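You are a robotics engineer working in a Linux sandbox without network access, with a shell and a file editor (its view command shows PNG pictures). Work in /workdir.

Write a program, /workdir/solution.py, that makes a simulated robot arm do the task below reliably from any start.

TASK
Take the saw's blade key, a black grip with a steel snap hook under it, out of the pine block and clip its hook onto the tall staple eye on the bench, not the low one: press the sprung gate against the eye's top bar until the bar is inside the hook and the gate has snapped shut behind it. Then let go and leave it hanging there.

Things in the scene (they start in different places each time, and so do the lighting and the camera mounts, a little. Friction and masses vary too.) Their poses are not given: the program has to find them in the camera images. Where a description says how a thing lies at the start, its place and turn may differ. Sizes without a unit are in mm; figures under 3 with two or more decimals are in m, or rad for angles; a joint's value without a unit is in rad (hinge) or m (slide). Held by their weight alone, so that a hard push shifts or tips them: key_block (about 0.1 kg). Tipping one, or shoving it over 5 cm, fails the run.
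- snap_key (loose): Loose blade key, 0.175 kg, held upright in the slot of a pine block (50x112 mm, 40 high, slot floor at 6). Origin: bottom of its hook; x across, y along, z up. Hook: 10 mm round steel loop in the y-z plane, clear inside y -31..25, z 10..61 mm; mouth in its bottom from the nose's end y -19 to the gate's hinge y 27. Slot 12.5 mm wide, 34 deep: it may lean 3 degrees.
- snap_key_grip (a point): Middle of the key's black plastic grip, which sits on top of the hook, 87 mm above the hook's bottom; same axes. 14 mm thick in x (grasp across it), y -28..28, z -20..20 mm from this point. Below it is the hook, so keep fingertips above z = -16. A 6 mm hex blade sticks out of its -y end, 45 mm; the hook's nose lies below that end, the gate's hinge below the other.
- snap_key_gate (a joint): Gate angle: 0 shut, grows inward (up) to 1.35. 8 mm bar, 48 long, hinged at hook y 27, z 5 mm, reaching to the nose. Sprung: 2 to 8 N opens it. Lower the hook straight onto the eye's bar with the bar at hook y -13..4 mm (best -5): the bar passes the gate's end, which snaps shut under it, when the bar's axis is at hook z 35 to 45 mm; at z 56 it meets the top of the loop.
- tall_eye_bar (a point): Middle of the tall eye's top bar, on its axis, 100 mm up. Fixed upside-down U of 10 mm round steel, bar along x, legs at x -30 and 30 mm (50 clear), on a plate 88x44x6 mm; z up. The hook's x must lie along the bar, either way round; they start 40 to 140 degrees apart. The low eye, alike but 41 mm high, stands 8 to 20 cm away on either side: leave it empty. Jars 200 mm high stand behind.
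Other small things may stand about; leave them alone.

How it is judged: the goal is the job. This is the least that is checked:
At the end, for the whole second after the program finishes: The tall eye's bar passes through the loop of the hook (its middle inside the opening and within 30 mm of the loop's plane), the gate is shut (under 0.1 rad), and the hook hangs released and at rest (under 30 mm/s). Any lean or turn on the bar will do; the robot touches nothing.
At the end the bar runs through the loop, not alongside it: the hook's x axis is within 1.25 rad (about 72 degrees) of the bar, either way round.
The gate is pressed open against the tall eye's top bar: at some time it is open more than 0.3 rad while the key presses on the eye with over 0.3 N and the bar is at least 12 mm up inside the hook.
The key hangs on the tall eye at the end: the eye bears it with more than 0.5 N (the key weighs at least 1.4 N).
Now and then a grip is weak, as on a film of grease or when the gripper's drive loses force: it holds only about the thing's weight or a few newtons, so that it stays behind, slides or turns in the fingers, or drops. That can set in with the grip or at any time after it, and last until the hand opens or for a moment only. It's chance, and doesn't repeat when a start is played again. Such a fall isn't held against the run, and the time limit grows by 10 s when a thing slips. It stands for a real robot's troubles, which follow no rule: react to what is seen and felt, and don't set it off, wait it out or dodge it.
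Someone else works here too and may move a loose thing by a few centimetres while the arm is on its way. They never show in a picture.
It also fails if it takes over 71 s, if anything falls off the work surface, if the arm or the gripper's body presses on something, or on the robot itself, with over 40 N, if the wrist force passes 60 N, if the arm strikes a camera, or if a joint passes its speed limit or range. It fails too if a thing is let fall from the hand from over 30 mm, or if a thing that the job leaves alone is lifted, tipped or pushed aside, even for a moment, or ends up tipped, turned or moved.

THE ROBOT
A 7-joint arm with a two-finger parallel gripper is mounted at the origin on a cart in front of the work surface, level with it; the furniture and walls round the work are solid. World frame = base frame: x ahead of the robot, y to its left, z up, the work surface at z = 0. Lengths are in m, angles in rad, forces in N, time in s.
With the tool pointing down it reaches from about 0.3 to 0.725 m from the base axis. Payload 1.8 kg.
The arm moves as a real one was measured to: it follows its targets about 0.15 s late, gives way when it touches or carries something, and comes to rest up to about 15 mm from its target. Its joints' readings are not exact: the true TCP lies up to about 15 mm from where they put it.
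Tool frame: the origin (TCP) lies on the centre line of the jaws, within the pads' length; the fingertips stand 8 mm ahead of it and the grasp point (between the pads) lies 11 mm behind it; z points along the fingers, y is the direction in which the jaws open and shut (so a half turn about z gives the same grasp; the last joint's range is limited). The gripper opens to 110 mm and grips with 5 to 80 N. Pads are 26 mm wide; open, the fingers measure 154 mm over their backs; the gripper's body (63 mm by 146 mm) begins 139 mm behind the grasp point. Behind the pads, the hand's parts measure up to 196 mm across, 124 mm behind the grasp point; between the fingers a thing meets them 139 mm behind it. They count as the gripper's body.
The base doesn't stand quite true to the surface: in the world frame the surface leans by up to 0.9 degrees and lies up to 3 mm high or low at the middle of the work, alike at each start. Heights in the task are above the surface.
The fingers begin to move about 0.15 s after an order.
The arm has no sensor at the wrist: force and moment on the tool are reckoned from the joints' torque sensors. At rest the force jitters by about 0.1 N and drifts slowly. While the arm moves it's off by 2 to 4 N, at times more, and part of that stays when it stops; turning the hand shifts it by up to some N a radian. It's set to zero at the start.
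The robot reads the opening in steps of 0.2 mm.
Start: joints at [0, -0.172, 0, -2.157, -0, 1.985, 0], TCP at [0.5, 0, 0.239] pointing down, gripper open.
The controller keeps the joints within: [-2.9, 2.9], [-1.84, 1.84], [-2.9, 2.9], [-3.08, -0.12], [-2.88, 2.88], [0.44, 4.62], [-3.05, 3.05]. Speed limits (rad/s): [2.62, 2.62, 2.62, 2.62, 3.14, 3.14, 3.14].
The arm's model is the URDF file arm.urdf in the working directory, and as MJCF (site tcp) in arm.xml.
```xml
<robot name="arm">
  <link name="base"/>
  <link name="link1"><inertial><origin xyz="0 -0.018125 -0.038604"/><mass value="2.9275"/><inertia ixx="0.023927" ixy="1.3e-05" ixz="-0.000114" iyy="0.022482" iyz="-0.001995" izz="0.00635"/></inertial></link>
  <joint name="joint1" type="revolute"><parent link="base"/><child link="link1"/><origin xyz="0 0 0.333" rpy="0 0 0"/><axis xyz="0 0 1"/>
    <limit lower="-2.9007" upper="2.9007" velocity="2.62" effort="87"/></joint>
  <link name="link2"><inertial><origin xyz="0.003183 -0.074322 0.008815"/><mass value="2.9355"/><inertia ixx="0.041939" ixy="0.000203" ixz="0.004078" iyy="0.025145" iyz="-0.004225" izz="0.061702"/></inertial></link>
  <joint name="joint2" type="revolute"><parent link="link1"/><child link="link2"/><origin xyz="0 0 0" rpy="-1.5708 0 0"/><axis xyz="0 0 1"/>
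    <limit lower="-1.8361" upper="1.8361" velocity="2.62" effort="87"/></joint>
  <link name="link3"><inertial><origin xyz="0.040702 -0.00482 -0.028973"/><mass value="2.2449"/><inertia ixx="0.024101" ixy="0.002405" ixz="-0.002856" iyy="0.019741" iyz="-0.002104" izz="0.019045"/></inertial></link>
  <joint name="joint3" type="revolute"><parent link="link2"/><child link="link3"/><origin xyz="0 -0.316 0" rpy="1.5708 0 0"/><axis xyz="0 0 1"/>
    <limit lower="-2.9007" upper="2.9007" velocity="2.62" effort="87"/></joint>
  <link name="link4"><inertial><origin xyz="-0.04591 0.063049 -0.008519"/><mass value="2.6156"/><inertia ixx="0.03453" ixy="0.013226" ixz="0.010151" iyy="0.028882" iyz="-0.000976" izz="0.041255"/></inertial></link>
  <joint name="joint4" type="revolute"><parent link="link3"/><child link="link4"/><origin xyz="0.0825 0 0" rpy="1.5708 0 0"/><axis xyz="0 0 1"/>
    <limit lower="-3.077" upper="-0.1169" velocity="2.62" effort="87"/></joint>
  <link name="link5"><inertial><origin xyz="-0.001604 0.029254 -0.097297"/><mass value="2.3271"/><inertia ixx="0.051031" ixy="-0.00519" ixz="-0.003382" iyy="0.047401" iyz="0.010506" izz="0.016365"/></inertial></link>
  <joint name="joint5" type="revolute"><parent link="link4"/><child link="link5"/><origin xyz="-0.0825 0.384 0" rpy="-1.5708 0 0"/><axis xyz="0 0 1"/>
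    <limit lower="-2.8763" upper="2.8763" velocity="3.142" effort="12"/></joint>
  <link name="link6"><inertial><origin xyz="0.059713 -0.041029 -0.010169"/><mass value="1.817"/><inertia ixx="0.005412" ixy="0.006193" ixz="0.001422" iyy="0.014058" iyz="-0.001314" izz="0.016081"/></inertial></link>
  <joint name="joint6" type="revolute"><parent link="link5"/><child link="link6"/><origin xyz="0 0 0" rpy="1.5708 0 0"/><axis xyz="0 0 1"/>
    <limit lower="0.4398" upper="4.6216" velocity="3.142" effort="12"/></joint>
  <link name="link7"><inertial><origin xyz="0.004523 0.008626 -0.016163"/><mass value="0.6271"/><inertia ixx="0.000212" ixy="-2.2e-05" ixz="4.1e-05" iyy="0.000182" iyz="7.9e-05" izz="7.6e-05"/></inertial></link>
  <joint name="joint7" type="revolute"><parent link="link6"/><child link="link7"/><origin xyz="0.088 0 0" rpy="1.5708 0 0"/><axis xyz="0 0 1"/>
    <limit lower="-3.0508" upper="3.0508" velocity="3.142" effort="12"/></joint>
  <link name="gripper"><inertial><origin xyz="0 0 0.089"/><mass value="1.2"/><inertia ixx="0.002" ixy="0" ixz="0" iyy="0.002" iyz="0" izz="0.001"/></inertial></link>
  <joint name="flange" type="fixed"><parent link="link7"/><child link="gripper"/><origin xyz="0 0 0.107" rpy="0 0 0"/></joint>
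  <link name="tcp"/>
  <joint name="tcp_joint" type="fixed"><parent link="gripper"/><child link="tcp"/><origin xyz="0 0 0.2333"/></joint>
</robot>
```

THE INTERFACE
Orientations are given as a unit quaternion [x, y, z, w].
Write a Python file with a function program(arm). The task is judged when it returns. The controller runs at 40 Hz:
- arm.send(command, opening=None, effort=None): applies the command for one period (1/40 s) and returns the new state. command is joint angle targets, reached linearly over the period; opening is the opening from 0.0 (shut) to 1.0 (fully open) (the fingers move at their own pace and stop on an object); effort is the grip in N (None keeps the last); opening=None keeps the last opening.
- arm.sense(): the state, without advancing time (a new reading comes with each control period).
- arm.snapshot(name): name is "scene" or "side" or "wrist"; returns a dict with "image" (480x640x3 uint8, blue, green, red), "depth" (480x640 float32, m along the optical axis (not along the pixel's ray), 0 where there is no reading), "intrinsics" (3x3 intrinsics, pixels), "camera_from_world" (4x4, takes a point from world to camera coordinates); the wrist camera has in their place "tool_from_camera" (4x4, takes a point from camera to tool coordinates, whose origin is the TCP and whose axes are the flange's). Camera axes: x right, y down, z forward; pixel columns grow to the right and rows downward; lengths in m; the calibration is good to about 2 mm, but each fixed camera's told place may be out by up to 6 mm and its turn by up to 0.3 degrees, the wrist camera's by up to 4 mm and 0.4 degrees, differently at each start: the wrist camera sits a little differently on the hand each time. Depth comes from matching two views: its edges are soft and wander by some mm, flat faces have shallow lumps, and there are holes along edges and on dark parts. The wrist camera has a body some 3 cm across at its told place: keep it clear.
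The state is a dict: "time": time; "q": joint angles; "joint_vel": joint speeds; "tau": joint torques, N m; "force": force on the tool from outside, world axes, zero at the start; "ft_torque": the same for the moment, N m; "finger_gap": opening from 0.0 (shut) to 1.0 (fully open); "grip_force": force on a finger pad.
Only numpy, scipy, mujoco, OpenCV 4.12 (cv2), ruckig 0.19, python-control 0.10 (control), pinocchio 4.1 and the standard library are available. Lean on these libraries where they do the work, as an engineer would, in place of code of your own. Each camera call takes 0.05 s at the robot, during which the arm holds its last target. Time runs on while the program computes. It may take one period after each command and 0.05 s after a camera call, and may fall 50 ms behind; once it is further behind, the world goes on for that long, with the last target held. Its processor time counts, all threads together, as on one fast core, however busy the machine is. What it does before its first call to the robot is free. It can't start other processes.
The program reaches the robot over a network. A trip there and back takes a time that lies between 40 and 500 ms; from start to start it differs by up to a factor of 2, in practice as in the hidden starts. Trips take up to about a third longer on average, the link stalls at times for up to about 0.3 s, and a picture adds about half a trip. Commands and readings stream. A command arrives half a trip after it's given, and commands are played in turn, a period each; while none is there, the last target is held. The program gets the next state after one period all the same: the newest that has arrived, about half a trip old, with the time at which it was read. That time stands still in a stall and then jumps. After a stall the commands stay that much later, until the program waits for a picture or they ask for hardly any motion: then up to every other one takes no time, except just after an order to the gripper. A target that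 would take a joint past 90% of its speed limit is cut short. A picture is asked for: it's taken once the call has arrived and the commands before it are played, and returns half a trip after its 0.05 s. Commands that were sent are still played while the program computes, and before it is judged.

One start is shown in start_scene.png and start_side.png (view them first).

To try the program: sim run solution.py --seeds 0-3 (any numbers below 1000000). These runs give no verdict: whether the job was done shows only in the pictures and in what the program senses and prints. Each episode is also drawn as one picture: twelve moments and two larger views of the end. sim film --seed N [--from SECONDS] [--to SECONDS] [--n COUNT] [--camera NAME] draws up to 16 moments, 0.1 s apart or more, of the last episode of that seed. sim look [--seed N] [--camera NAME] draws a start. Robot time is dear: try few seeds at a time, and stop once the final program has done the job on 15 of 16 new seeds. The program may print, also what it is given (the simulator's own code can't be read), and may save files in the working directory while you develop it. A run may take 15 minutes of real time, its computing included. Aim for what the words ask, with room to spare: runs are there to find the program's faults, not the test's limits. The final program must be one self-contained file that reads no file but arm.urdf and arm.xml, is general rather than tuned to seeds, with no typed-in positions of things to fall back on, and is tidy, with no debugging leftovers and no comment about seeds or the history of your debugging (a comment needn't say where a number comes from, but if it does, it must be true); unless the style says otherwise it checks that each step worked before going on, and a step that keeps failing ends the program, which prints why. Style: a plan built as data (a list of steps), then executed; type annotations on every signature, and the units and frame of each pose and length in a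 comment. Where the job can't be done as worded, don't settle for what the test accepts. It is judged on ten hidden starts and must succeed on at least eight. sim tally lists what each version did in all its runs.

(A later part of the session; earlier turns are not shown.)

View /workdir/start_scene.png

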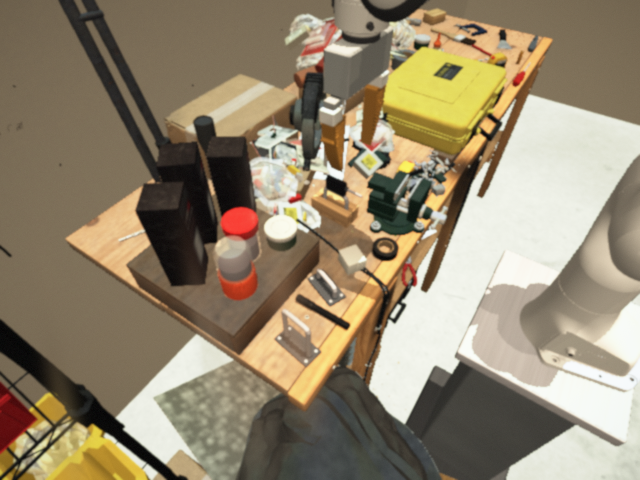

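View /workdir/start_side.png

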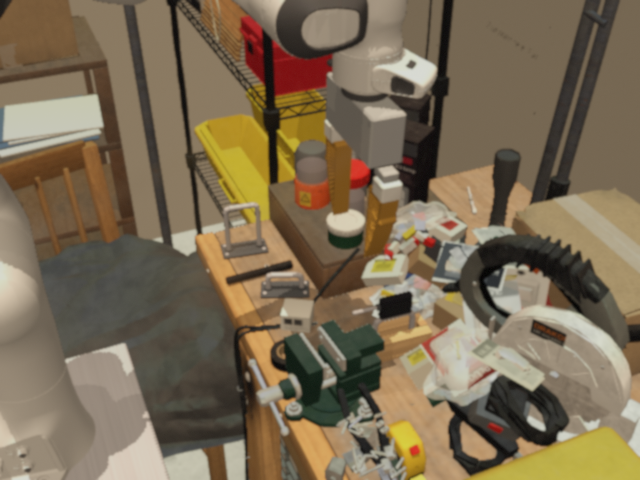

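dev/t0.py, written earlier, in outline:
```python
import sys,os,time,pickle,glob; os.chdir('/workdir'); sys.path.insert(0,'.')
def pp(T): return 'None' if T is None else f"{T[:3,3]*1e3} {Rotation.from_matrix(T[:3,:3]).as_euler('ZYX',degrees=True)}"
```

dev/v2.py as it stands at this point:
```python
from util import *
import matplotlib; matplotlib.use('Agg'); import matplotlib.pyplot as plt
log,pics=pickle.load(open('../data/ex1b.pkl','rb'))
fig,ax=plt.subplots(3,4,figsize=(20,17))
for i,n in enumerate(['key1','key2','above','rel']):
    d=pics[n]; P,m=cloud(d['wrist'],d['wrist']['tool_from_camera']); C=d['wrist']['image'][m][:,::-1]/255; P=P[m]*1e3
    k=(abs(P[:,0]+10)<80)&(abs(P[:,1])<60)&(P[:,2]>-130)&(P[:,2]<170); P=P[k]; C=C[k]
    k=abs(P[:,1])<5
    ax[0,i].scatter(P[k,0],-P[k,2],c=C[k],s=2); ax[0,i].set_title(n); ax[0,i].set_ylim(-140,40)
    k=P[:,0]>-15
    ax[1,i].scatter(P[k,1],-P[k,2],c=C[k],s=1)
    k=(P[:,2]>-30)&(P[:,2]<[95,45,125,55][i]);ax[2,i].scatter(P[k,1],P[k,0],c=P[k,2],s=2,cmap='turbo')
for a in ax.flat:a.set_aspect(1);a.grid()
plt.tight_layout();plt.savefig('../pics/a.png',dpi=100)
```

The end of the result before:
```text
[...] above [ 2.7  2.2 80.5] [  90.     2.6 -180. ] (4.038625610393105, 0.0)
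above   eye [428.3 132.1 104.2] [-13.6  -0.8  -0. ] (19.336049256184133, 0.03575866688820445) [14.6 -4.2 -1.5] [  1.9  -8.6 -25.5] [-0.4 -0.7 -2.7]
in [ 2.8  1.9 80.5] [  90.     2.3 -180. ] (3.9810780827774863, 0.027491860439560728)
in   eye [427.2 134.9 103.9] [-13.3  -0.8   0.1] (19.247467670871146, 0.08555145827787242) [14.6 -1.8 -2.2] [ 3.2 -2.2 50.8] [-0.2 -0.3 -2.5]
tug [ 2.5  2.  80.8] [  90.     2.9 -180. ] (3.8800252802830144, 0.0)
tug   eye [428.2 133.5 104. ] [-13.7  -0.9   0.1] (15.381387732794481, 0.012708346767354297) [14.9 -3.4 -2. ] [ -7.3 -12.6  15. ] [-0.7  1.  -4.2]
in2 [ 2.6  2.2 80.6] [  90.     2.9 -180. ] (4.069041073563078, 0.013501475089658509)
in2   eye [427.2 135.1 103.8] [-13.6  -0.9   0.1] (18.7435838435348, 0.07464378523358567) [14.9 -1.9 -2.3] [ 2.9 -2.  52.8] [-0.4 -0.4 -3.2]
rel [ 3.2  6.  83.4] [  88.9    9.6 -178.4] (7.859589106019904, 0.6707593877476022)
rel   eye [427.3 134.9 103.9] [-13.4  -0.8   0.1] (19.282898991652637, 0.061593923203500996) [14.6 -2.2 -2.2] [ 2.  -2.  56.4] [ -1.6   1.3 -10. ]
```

```bash
cd /workdir; cat > dev/tail.py <<'E'

# ---- development harness
import pickle, os, time as _t, dataclasses
_program=program
def _pp(T):
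    return 'None' if T is None else f"{np.round(T[:3,3]*1e3,1)} {np.round(Rotation.from_matrix(T[:3,:3]).as_euler('ZYX',degrees=True),1)}"
class _Arm:
    def __init__(s,arm):
        s.a=arm; s.log=[]; s.n=0; s.dir='/workdir/data/%s_%d'%(TAG,os.getpid()); os.makedirs(s.dir,exist_ok=True); s.step=''; s.job=None; s.inj=None; s.done=False; s.o=None; s.t0=0; s.weak=False
    def sense(s): return s.a.sense()
    def send(s,c,o=None,e=None):
        if o is not None: s.o=o
        j=s.job
        if INJECT and not s.done and j is not None and s.inj is None and INJECT['when'](s,j): s.inj=0; print('INJECT',round(j.robot.state['time'],1),_pp(j.robot.tool))
        if s.inj is not None:
            if 'effort' in INJECT: e=INJECT['effort']; o=0.; s.inj=None; s.done=True
            else:
                if s.inj==0: o=INJECT['gap']/.11
                if s.inj==INJECT['ticks']: o=s.o; s.inj=None; s.done=True
                else: s.inj+=1
        st=s.a.send(c,o,e); s.log.append((np.array(c),j.robot.goal.copy() if j else None,st,s.step)); return st
    def snapshot(s,n):
        r=s.a.snapshot(n); s.n+=1
        if s.n<60: pickle.dump({n:r,'s':s.a.sense(),'step':s.step},open('%s/%02d.pkl'%(s.dir,s.n),'wb'))
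        return r
def program(arm):
    A=_Arm(arm); print(A.dir)
    def wrap(st):
        def f(job):
            A.job=job; A.step=st.name; A.t0=len(A.log)
            try: st.action(job)
            finally:
                r=job.robot
                print(f"  [{r.state['time']:.1f} #{A.n}] {st.name}: gap {r.gap*1e3:.1f} F {r.state['grip_force']:.0f}",
                  'bar', _pp(relative(job.key,job.eye)) if job.key is not None and job.eye is not None and st.name in('line up','press on','check') else '', 'held '+_pp(np.linalg.inv(job.tool_from_key)) if r.holding else 'key '+_pp(job.key), 'lag %.2f'%r.lag if st.name=='survey' else '')
        return dataclasses.replace(st,action=f)
    PLAN[:]=[wrap(s) for s in PLAN]
    try: _program(A)
    finally: pickle.dump(A.log,open(A.dir+'/log.pkl','wb'))
E
cat > dev/run.sh <<'E'
#!/bin/bash
# run.sh tag seeds inject
cd /workdir; (cat solution.py; echo "TAG='$1'"; echo "INJECT=${3:-None}"; cat dev/tail.py) > dev/h_$1.py; sim run dev/h_$1.py --seeds $2
E
chmod +x dev/run.sh; time dev/run.sh d1 2 "dict(when=lambda s,j: s.step=='line up' and len(s.log)-s.t0>22, gap=.03, ticks=12)"
```

```text
seed 2: ran (28.51 s, 3.61 s of it while the program computed)
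  peaks (forces smoothed over 0.04 s; joint_speed as a share of its limit): {'wrist_N': 2.76, 'joint_speed': 0.21}
  printed:
    /workdir/data/d1_1291
      [1.0 #3] survey: gap 110.0 F 0 bar  key [533.6 -41.1   8.1] [-104.3    1.2    0.3] lag 0.20
      [3.9 #4] inspect eye: gap 110.0 F 0 bar  key [533.6 -41.1   8.1] [-104.3    1.2    0.3] 
      [3.9 #4] free hand: gap 110.0 F 0 bar  key [533.6 -41.1   8.1] [-104.3    1.2    0.3] 
      [3.9 #4] find key: gap 110.0 F 0 bar  key [533.6 -41.1   8.1] [-104.3    1.2    0.3] 
      [10.6 #7] grasp: gap 11.9 F 50 bar  held [ 0.4 -1.6 82. ] [  90.     2.4 -180. ] 
      [12.3 #8] lift: gap 11.9 F 50 bar  held [-0.1 -1.3 81.7] [  90.     1.7 -180. ] 
    INJECT 12.9 [532.  -41.6 146.2] [ -13.8   -0.4 -179.3]
      [14.0 #8] line up: gap 0.4 F 0 bar [-321.6 -177.4   46. ] [82.9  0.9 -0.6] held [-0.1 -1.3 81.7] [  90.     1.7 -180. ] 
    14.0 s, line up: the key fell out of the hand
      while putting the key back: the hand is empty
      [16.6 #9] free hand: gap 40.0 F 0 bar  key [535.4 -41.8  61.3] [-103.8    0.7    2.1] 
      [24.1 #12] find key: gap 110.0 F 0 bar  key [535.4 -41.8  61.3] [-103.8    0.7    2.1] 
    24.1 s, find key: the key is nowhere to be seen
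      [26.0 #13] find key: gap 110.0 F 0 bar  key [507.1 292.4  54.7] [ 2.6  3.1 85.6] 
      [26.0 #13] grasp: gap 110.0 F 0 bar  key [507.1 292.4  54.7] [ 2.6  3.1 85.6] 
    26.0 s, grasp: the key lies where the hand cannot take hold of it
      [26.0 #13] grasp: gap 110.0 F 0 bar  key [507.1 292.4  54.7] [ 2.6  3.1 85.6] 
    26.0 s, grasp: the key lies where the hand cannot take hold of it
      [26.0 #13] grasp: gap 110.0 F 0 bar  key [507.1 292.4  54.7] [ 2.6  3.1 85.6] 
    26.0 s, grasp: the key lies where the hand cannot take hold of it
      [26.0 #13] grasp: gap 110.0 F 0 bar  key [507.1 292.4  54.7] [ 2.6  3.1 85.6] 
    26.0 s, grasp: the key lies where the hand cannot take hold of it
    Giving up: 'grasp' failed 4 times.
seed 2 drawn, picture: /workdir/pics/film_8_2.png
1 run

real	1m14.822s
user	0m0.070s
sys	0m0.005s
```

View /workdir/pics/film_8_2.png

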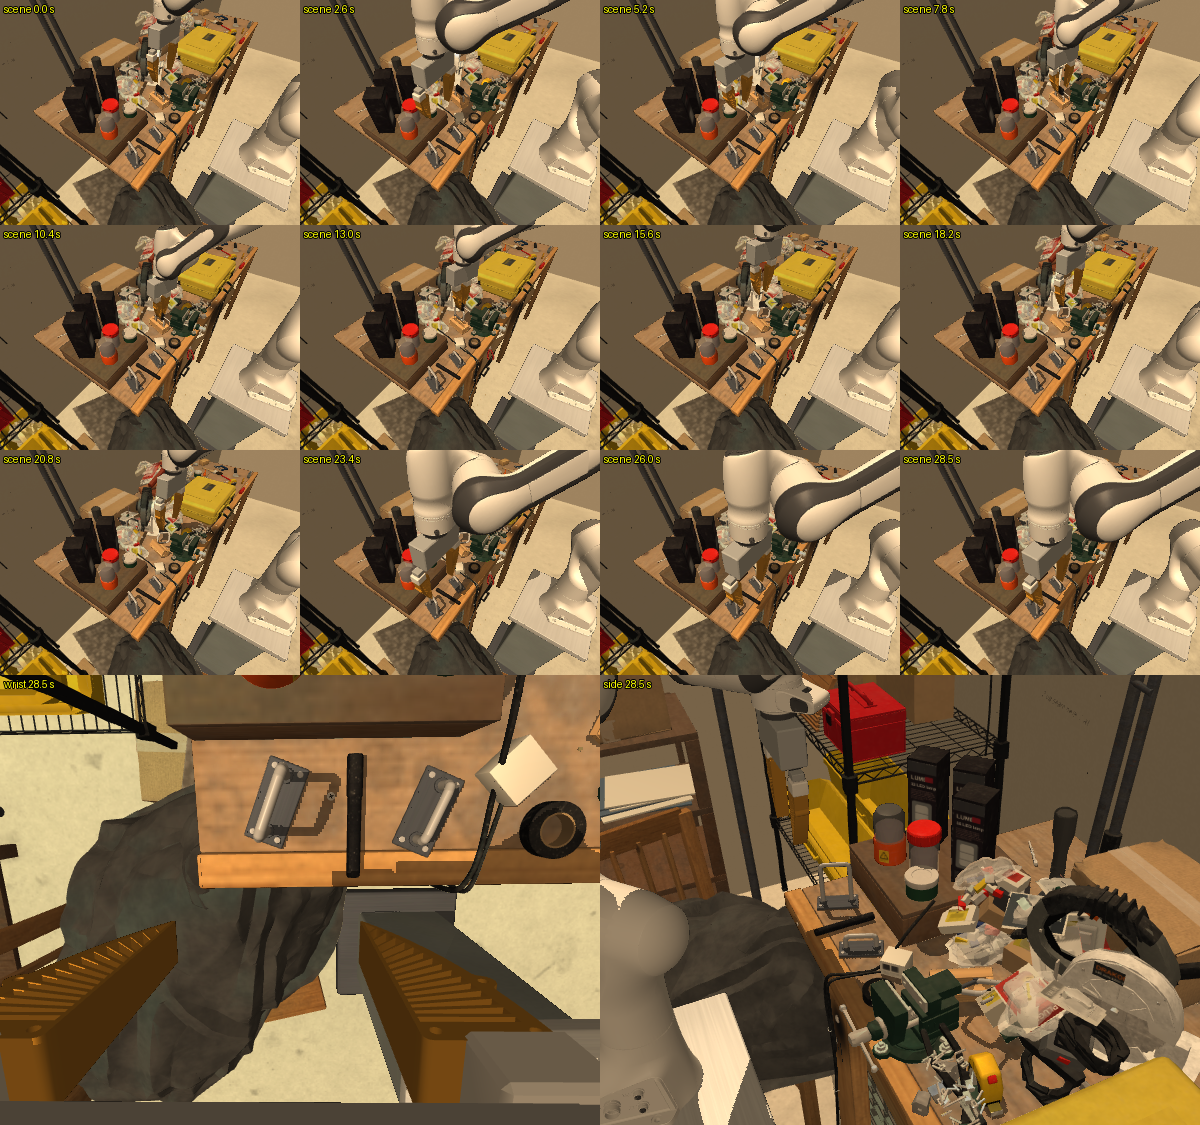

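```bash
cd /workdir; cat > dev/show.py <<'E'
import sys; sys.path.insert(0,'/workdir/dev')
from t0 import *
import matplotlib; matplotlib.use('Agg'); import matplotlib.pyplot as plt
def load(d,i): return pickle.load(open(f'data/{d}/{int(i):02d}.pkl','rb'))
def overlay(a,w,shape,T,c='lime',step=7):
    p=transform(relative(w.camera,T),shape.surface[::step]); uv=(w.lens@(p/p[:,2:]).T).T; a.scatter(uv[:,0],uv[:,1],s=1,c=c)
if __name__=='__main__':
    ids=sys.argv[2:]; n=len(ids); c=min(n,3); r=-(-n//c)
    fig,ax=plt.subplots(r,c,figsize=(6.4*c,4.9*r),squeeze=False)
    for a,i in zip(ax.flat,ids):
        d=load(sys.argv[1],i); a.imshow(d.get('wrist',d.get('scene'))['image'][...,::-1]); a.set_title(f"{i} {d['step']} {d['s']['time']:.1f}"); a.axis('off')
    plt.tight_layout(); plt.savefig('pics/a.png',dpi=100)
E
python dev/show.py d1_1291 4 5 6 8 10 11
```

View /workdir/pics/a.png

```text
import 1.6956164836883545
```

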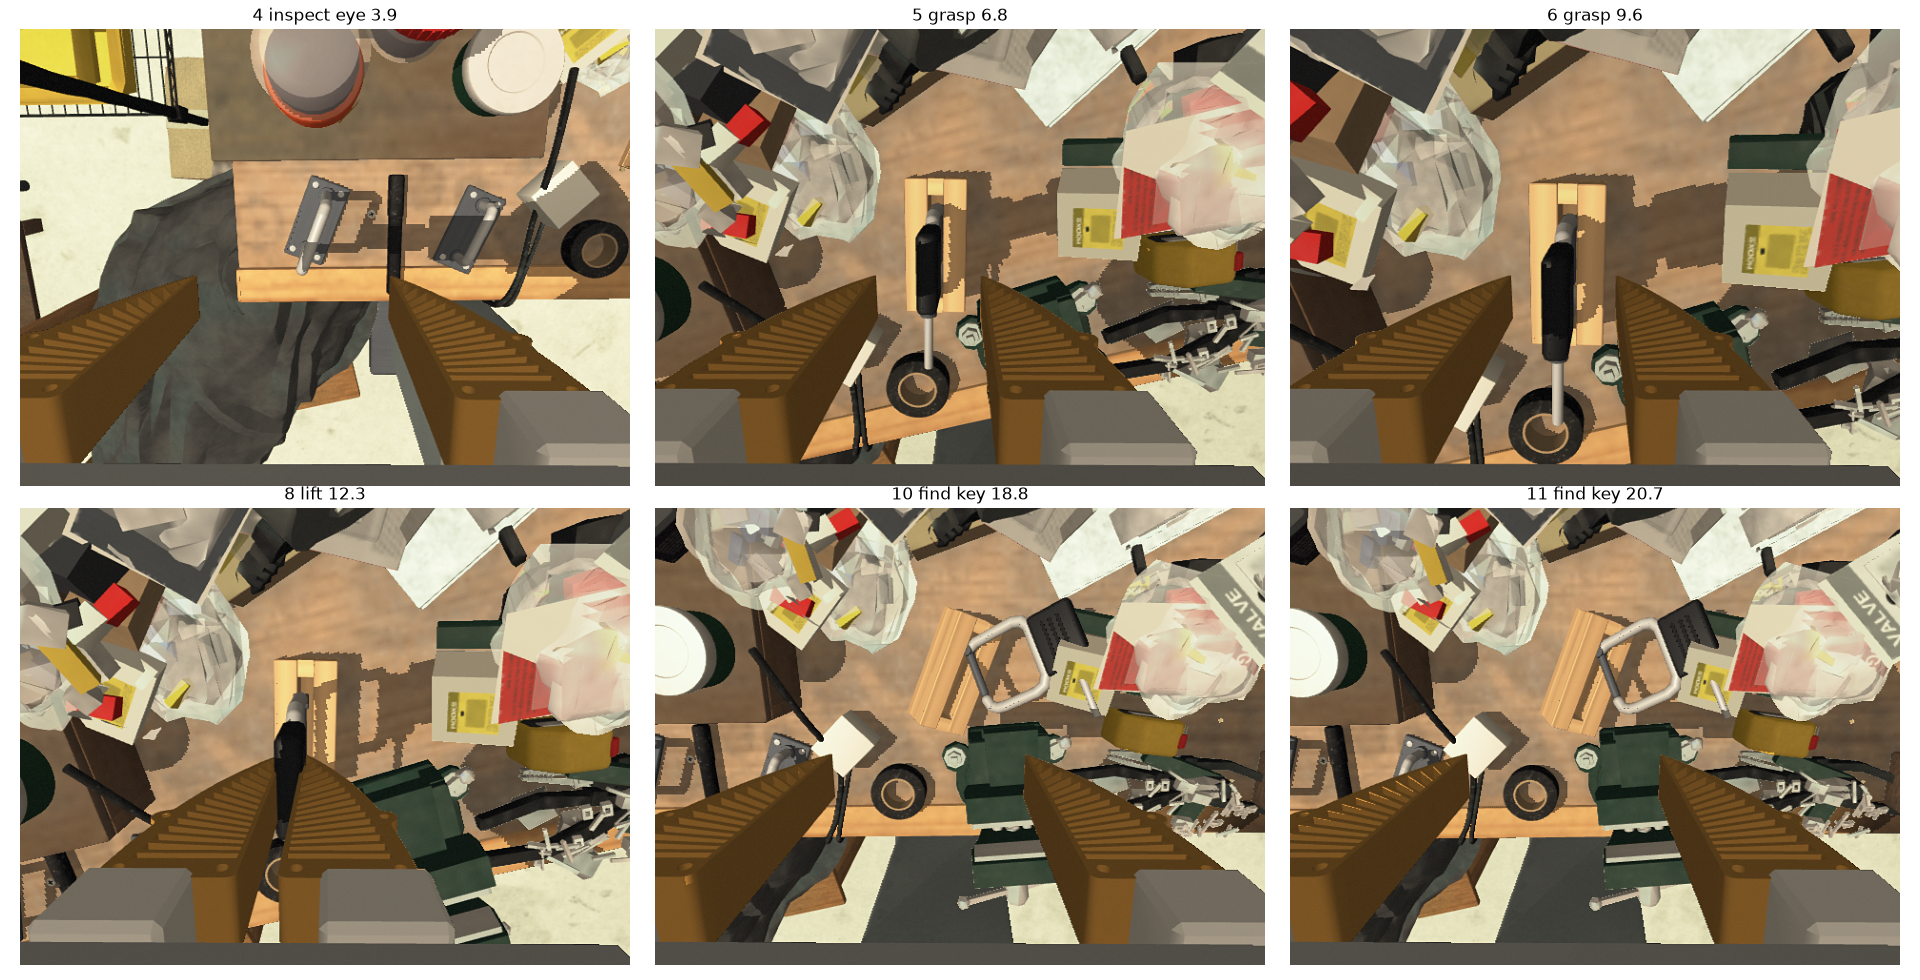

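```bash
cd /workdir; cat > dev/t1.py <<'E'
from show import *
w=view(load('d1_1291',10)); d=load('d1_1291',10)
def P(u,v):
    z=d['wrist']['depth'][v,u]; return transform(w.camera,np.linalg.inv(w.lens)@[u,v,1]*z)
a,b,c=P(340,178),P(368,117),P(407,186)
print(a,b,c)
best=[]
mid=P(415,122)
for flip in (1,-1):
  for sp in np.arange(12)*np.pi/6:
    g=pose((.56,-.095,.035),(0,0,sp))@pose(turn=(0,flip*np.pi/2,0))@pose((0,0,-.04))
    k=KEY.fit(w.points[np.linalg.norm(w.points-(.56,-.1,.04),axis=1)<.06],g,ANY_POSE,(.02,.008,.004)); s,ab=w.evidence(KEY,k); best.append((s-2*ab,s,ab,k))
best.sort(key=lambda x:-x[0]); print([np.round(b[1:3],1) for b in best[:5]]); k=best[0][3]; print(pp(k))
fig,ax=plt.subplots(2,2,figsize=(18,16)); ax=ax.flat
ax[0].imshow(d['wrist']['image'][...,::-1]); overlay(ax[0],w,KEY,k,step=15); ax[0].set_xlim(300,500); ax[0].set_ylim(250,70)
# rectified onto key plane
yy,zz=np.meshgrid(np.arange(-90,60,.25),np.arange(120,-15,-.25)); p=transform(relative(w.camera,k),np.stack([0*yy,yy,zz],-1)/1e3); uv=(p/p[...,2:])@w.lens.T
ax[1].imshow(cv2.remap(d['wrist']['image'],uv[...,0].astype('f4'),uv[...,1].astype('f4'),cv2.INTER_CUBIC)[...,::-1],extent=(-90,60,-15,120))
s=KEY.surface[np.abs(KEY.surface[:,0])<.0008]*1e3; ax[1].scatter(s[:,1],s[:,2],s=3,c='lime'); ax[1].grid()
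L=transform(np.linalg.inv(k),w.points)*1e3; L=L[np.abs(L[:,0])<12]; ax[2].scatter(L[:,1],L[:,2],c=L[:,0],cmap='turbo',s=12); ax[2].scatter(s[:,1],s[:,2],s=3,c='k'); ax[2].set_xlim(-90,60); ax[2].set_ylim(-15,120); ax[2].set_aspect(1)
w=view(load('d1_1291',6)); k=w.standing_key(); L=transform(np.linalg.inv(k),w.points)*1e3; L=L[np.abs(L[:,0])<3]; ax[3].scatter(L[:,1],L[:,2],s=3); ax[3].scatter(s[:,1],s[:,2],s=3,c='k'); ax[3].set_xlim(-90,60); ax[3].set_ylim(-15,120); ax[3].set_aspect(1)
plt.tight_layout(); plt.savefig('pics/a.png',dpi=100)
E
python dev/t1.py
```

View /workdir/pics/a.png

```text
import 1.6199092864990234
[ 0.5 -0.1  0.1] [ 0.6 -0.1  0.1] [ 0.5 -0.1  0.1]
[array([18. ,  7.4]), array([18.1,  7.6]), array([18.1,  7.6]), array([18.1,  7.8]), array([17.6,  9.4])]
[ 518.4 -133.9   15.9] [-114.7  -69.4   -4.5]
```

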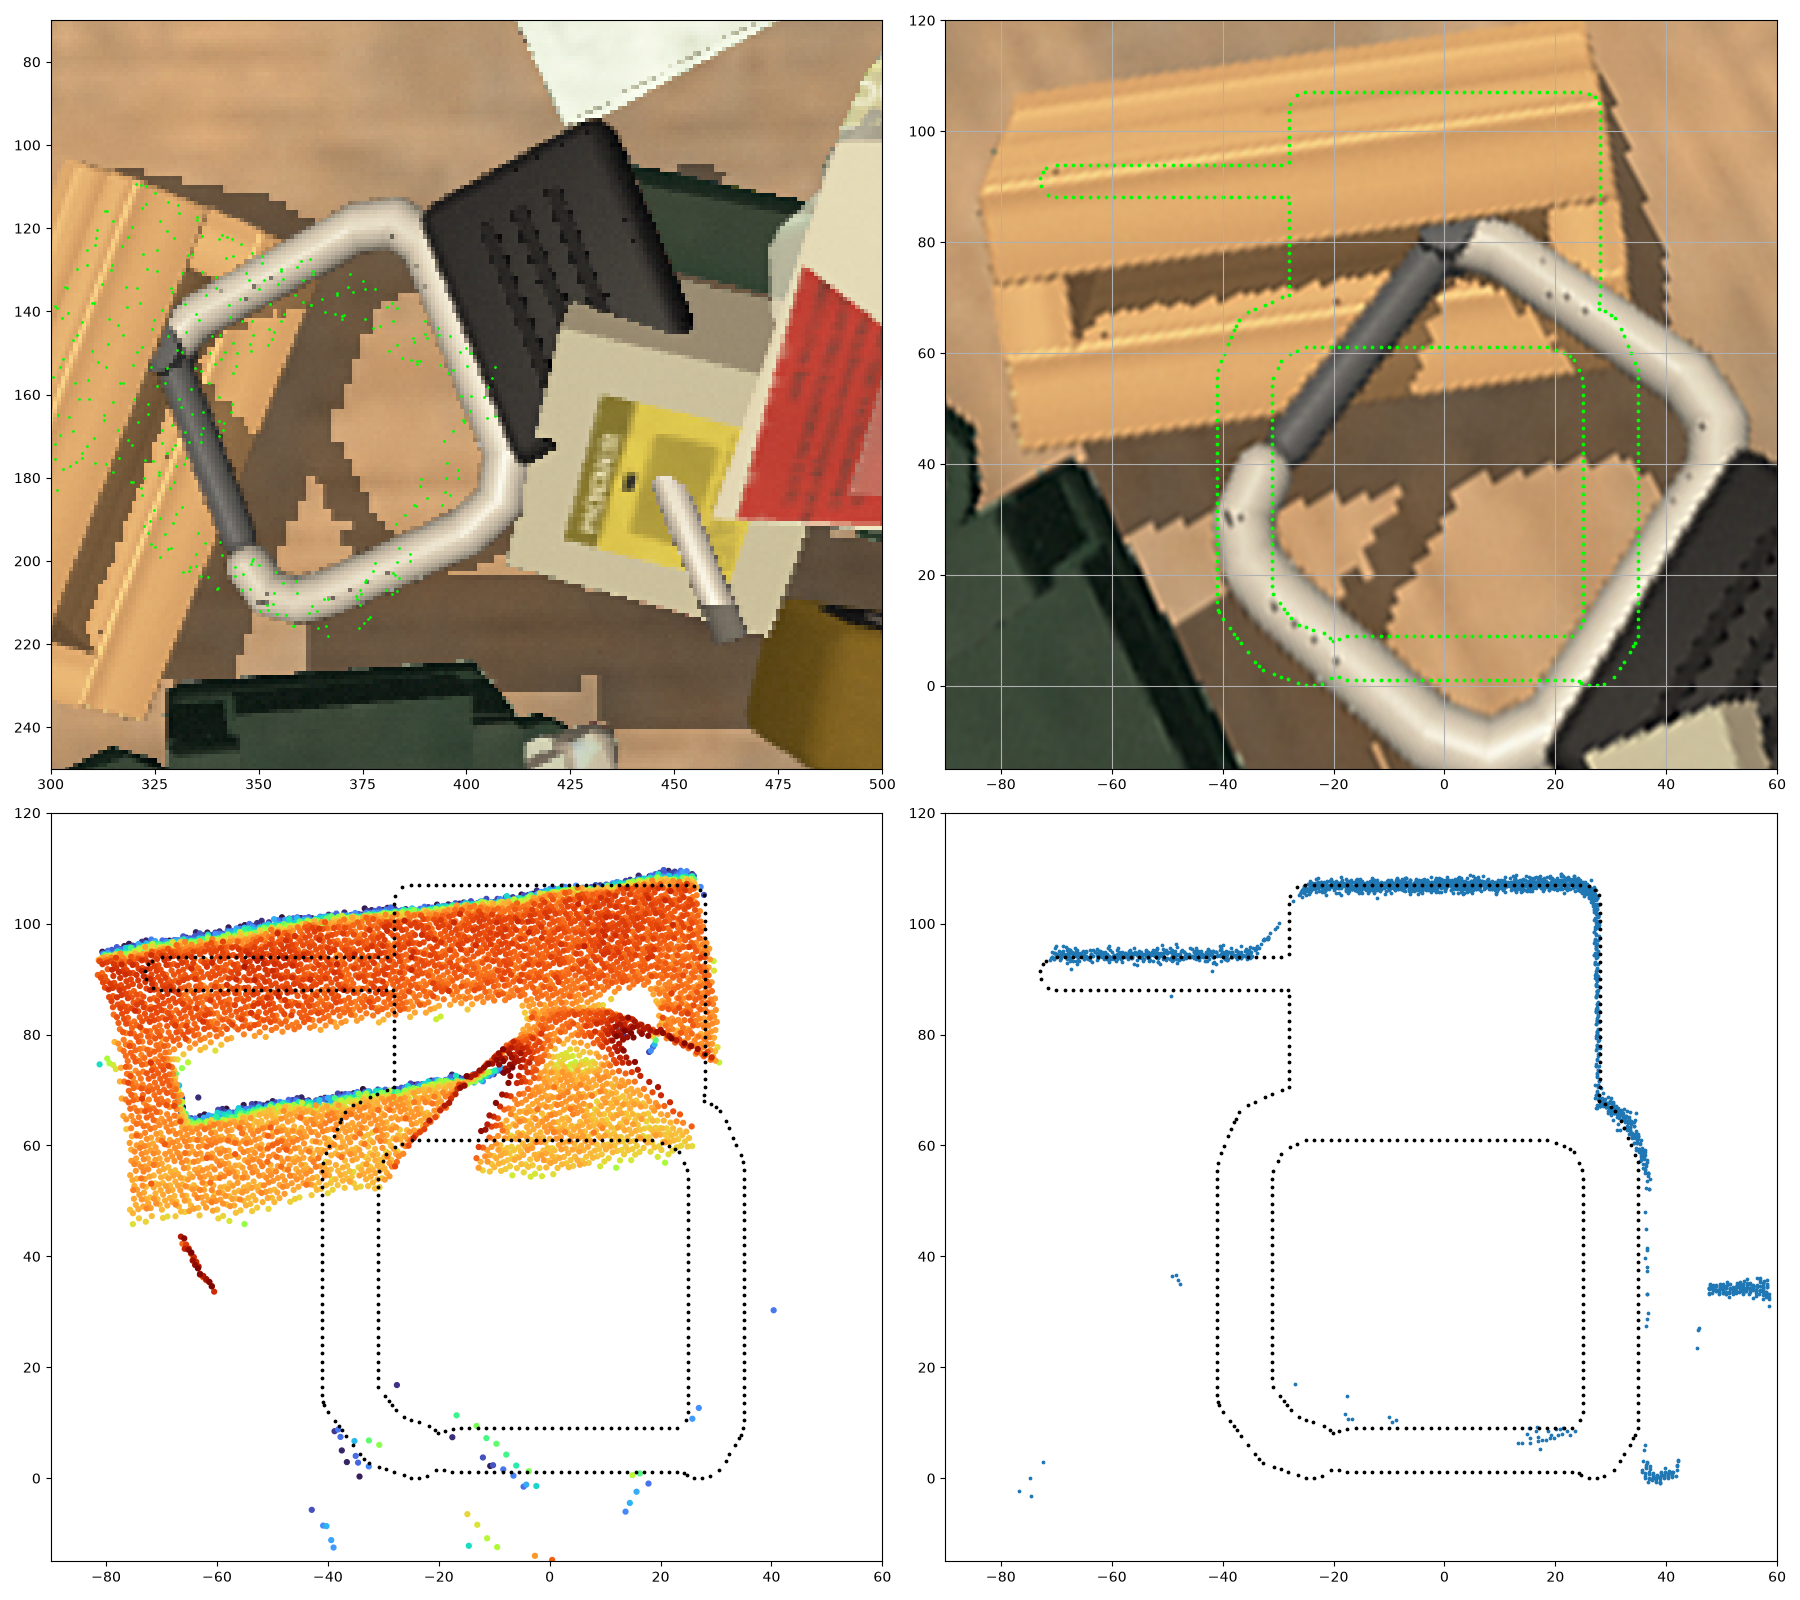

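```bash
cd /workdir; python - <<'E'
s=open('dev/t1.py').read()
a=s.index("a,b,c=P"); b=s.index("fig,ax")
s=s[:a]+'''A=np.array([P(357,207),P(336,141),P(380,120),P(406,183),P(420,105)])-[0,0,.004]; B=np.array([(0,-34,10),(0,30,9),(0,28,63),(0,-34,63),(0,24,95)])/1e3
R,_=Rotation.align_vectors(A-A.mean(0),B-B.mean(0)); g=pose(A.mean(0)-R.apply(B.mean(0)),R.as_rotvec())
k=KEY.fit(w.points,g,ANY_POSE,(.008,.004)); print(pp(k),w.evidence(KEY,k)); np.save('data/k10.npy',k)
print(pp(BLOCK.fit(w.points,pose((.53,-.03,0),(0,0,-1.9)),ANY_POSE,(.02,.01,.004))))
'''+s[b:]
open('dev/t1.py','w').write(s)
E
python dev/t1.py
```

View /workdir/pics/a.png

```text
import 1.5946719646453857
[ 609.2 -114.8  189.9] [ 140.5   -9.2 -141.8] (1.3621552213295156, 13.992038789346378)
[541.6 -29.3  21. ] [-111.2   26.5    1. ]
```

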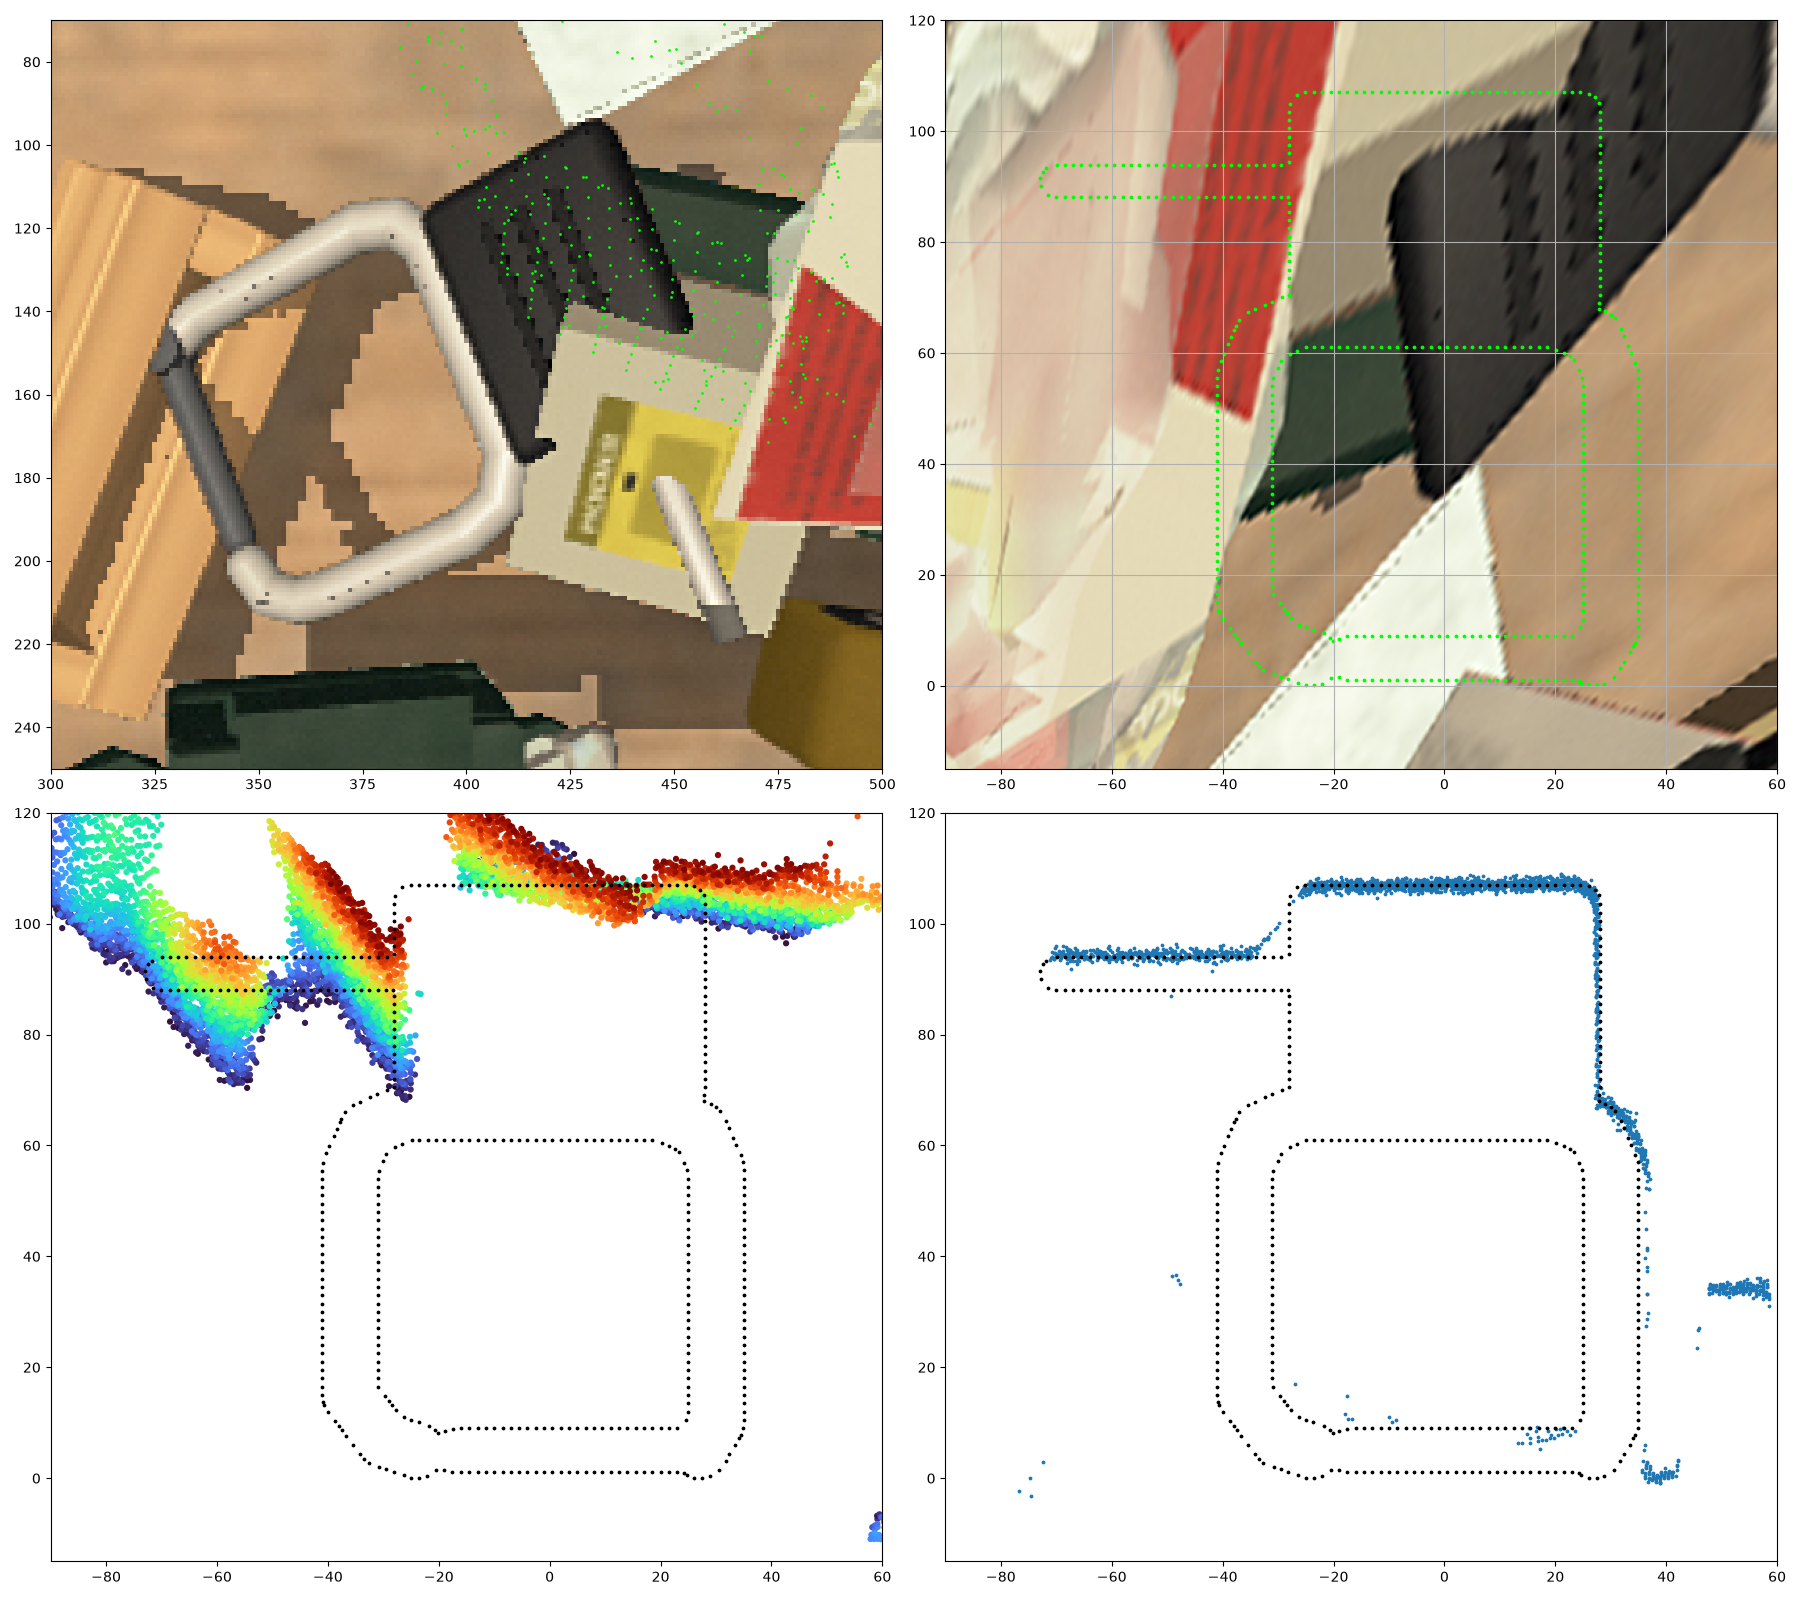

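```bash
cd /workdir; sed -i "s/z=d\['wrist'\]\['depth'\]\[v,u\];/z=d['wrist']['depth'][v-1:v+2,u-1:u+2]; z=np.median(z[z>0]); print(z);/; s/P(420,105)/P(418,112)/" dev/t1.py; python dev/t1.py
```

View /workdir/pics/a.png

```text
import 1.571946144104004
0.36814323
0.37181628
0.3492711
0.3441586
0.33059126
[532.5 -74.5  50.5] [-102.8   58.8  -33.1] (32.95946992552104, 2.6332753432615577)
[541.6 -29.3  21. ] [-111.2   26.5    1. ]
```

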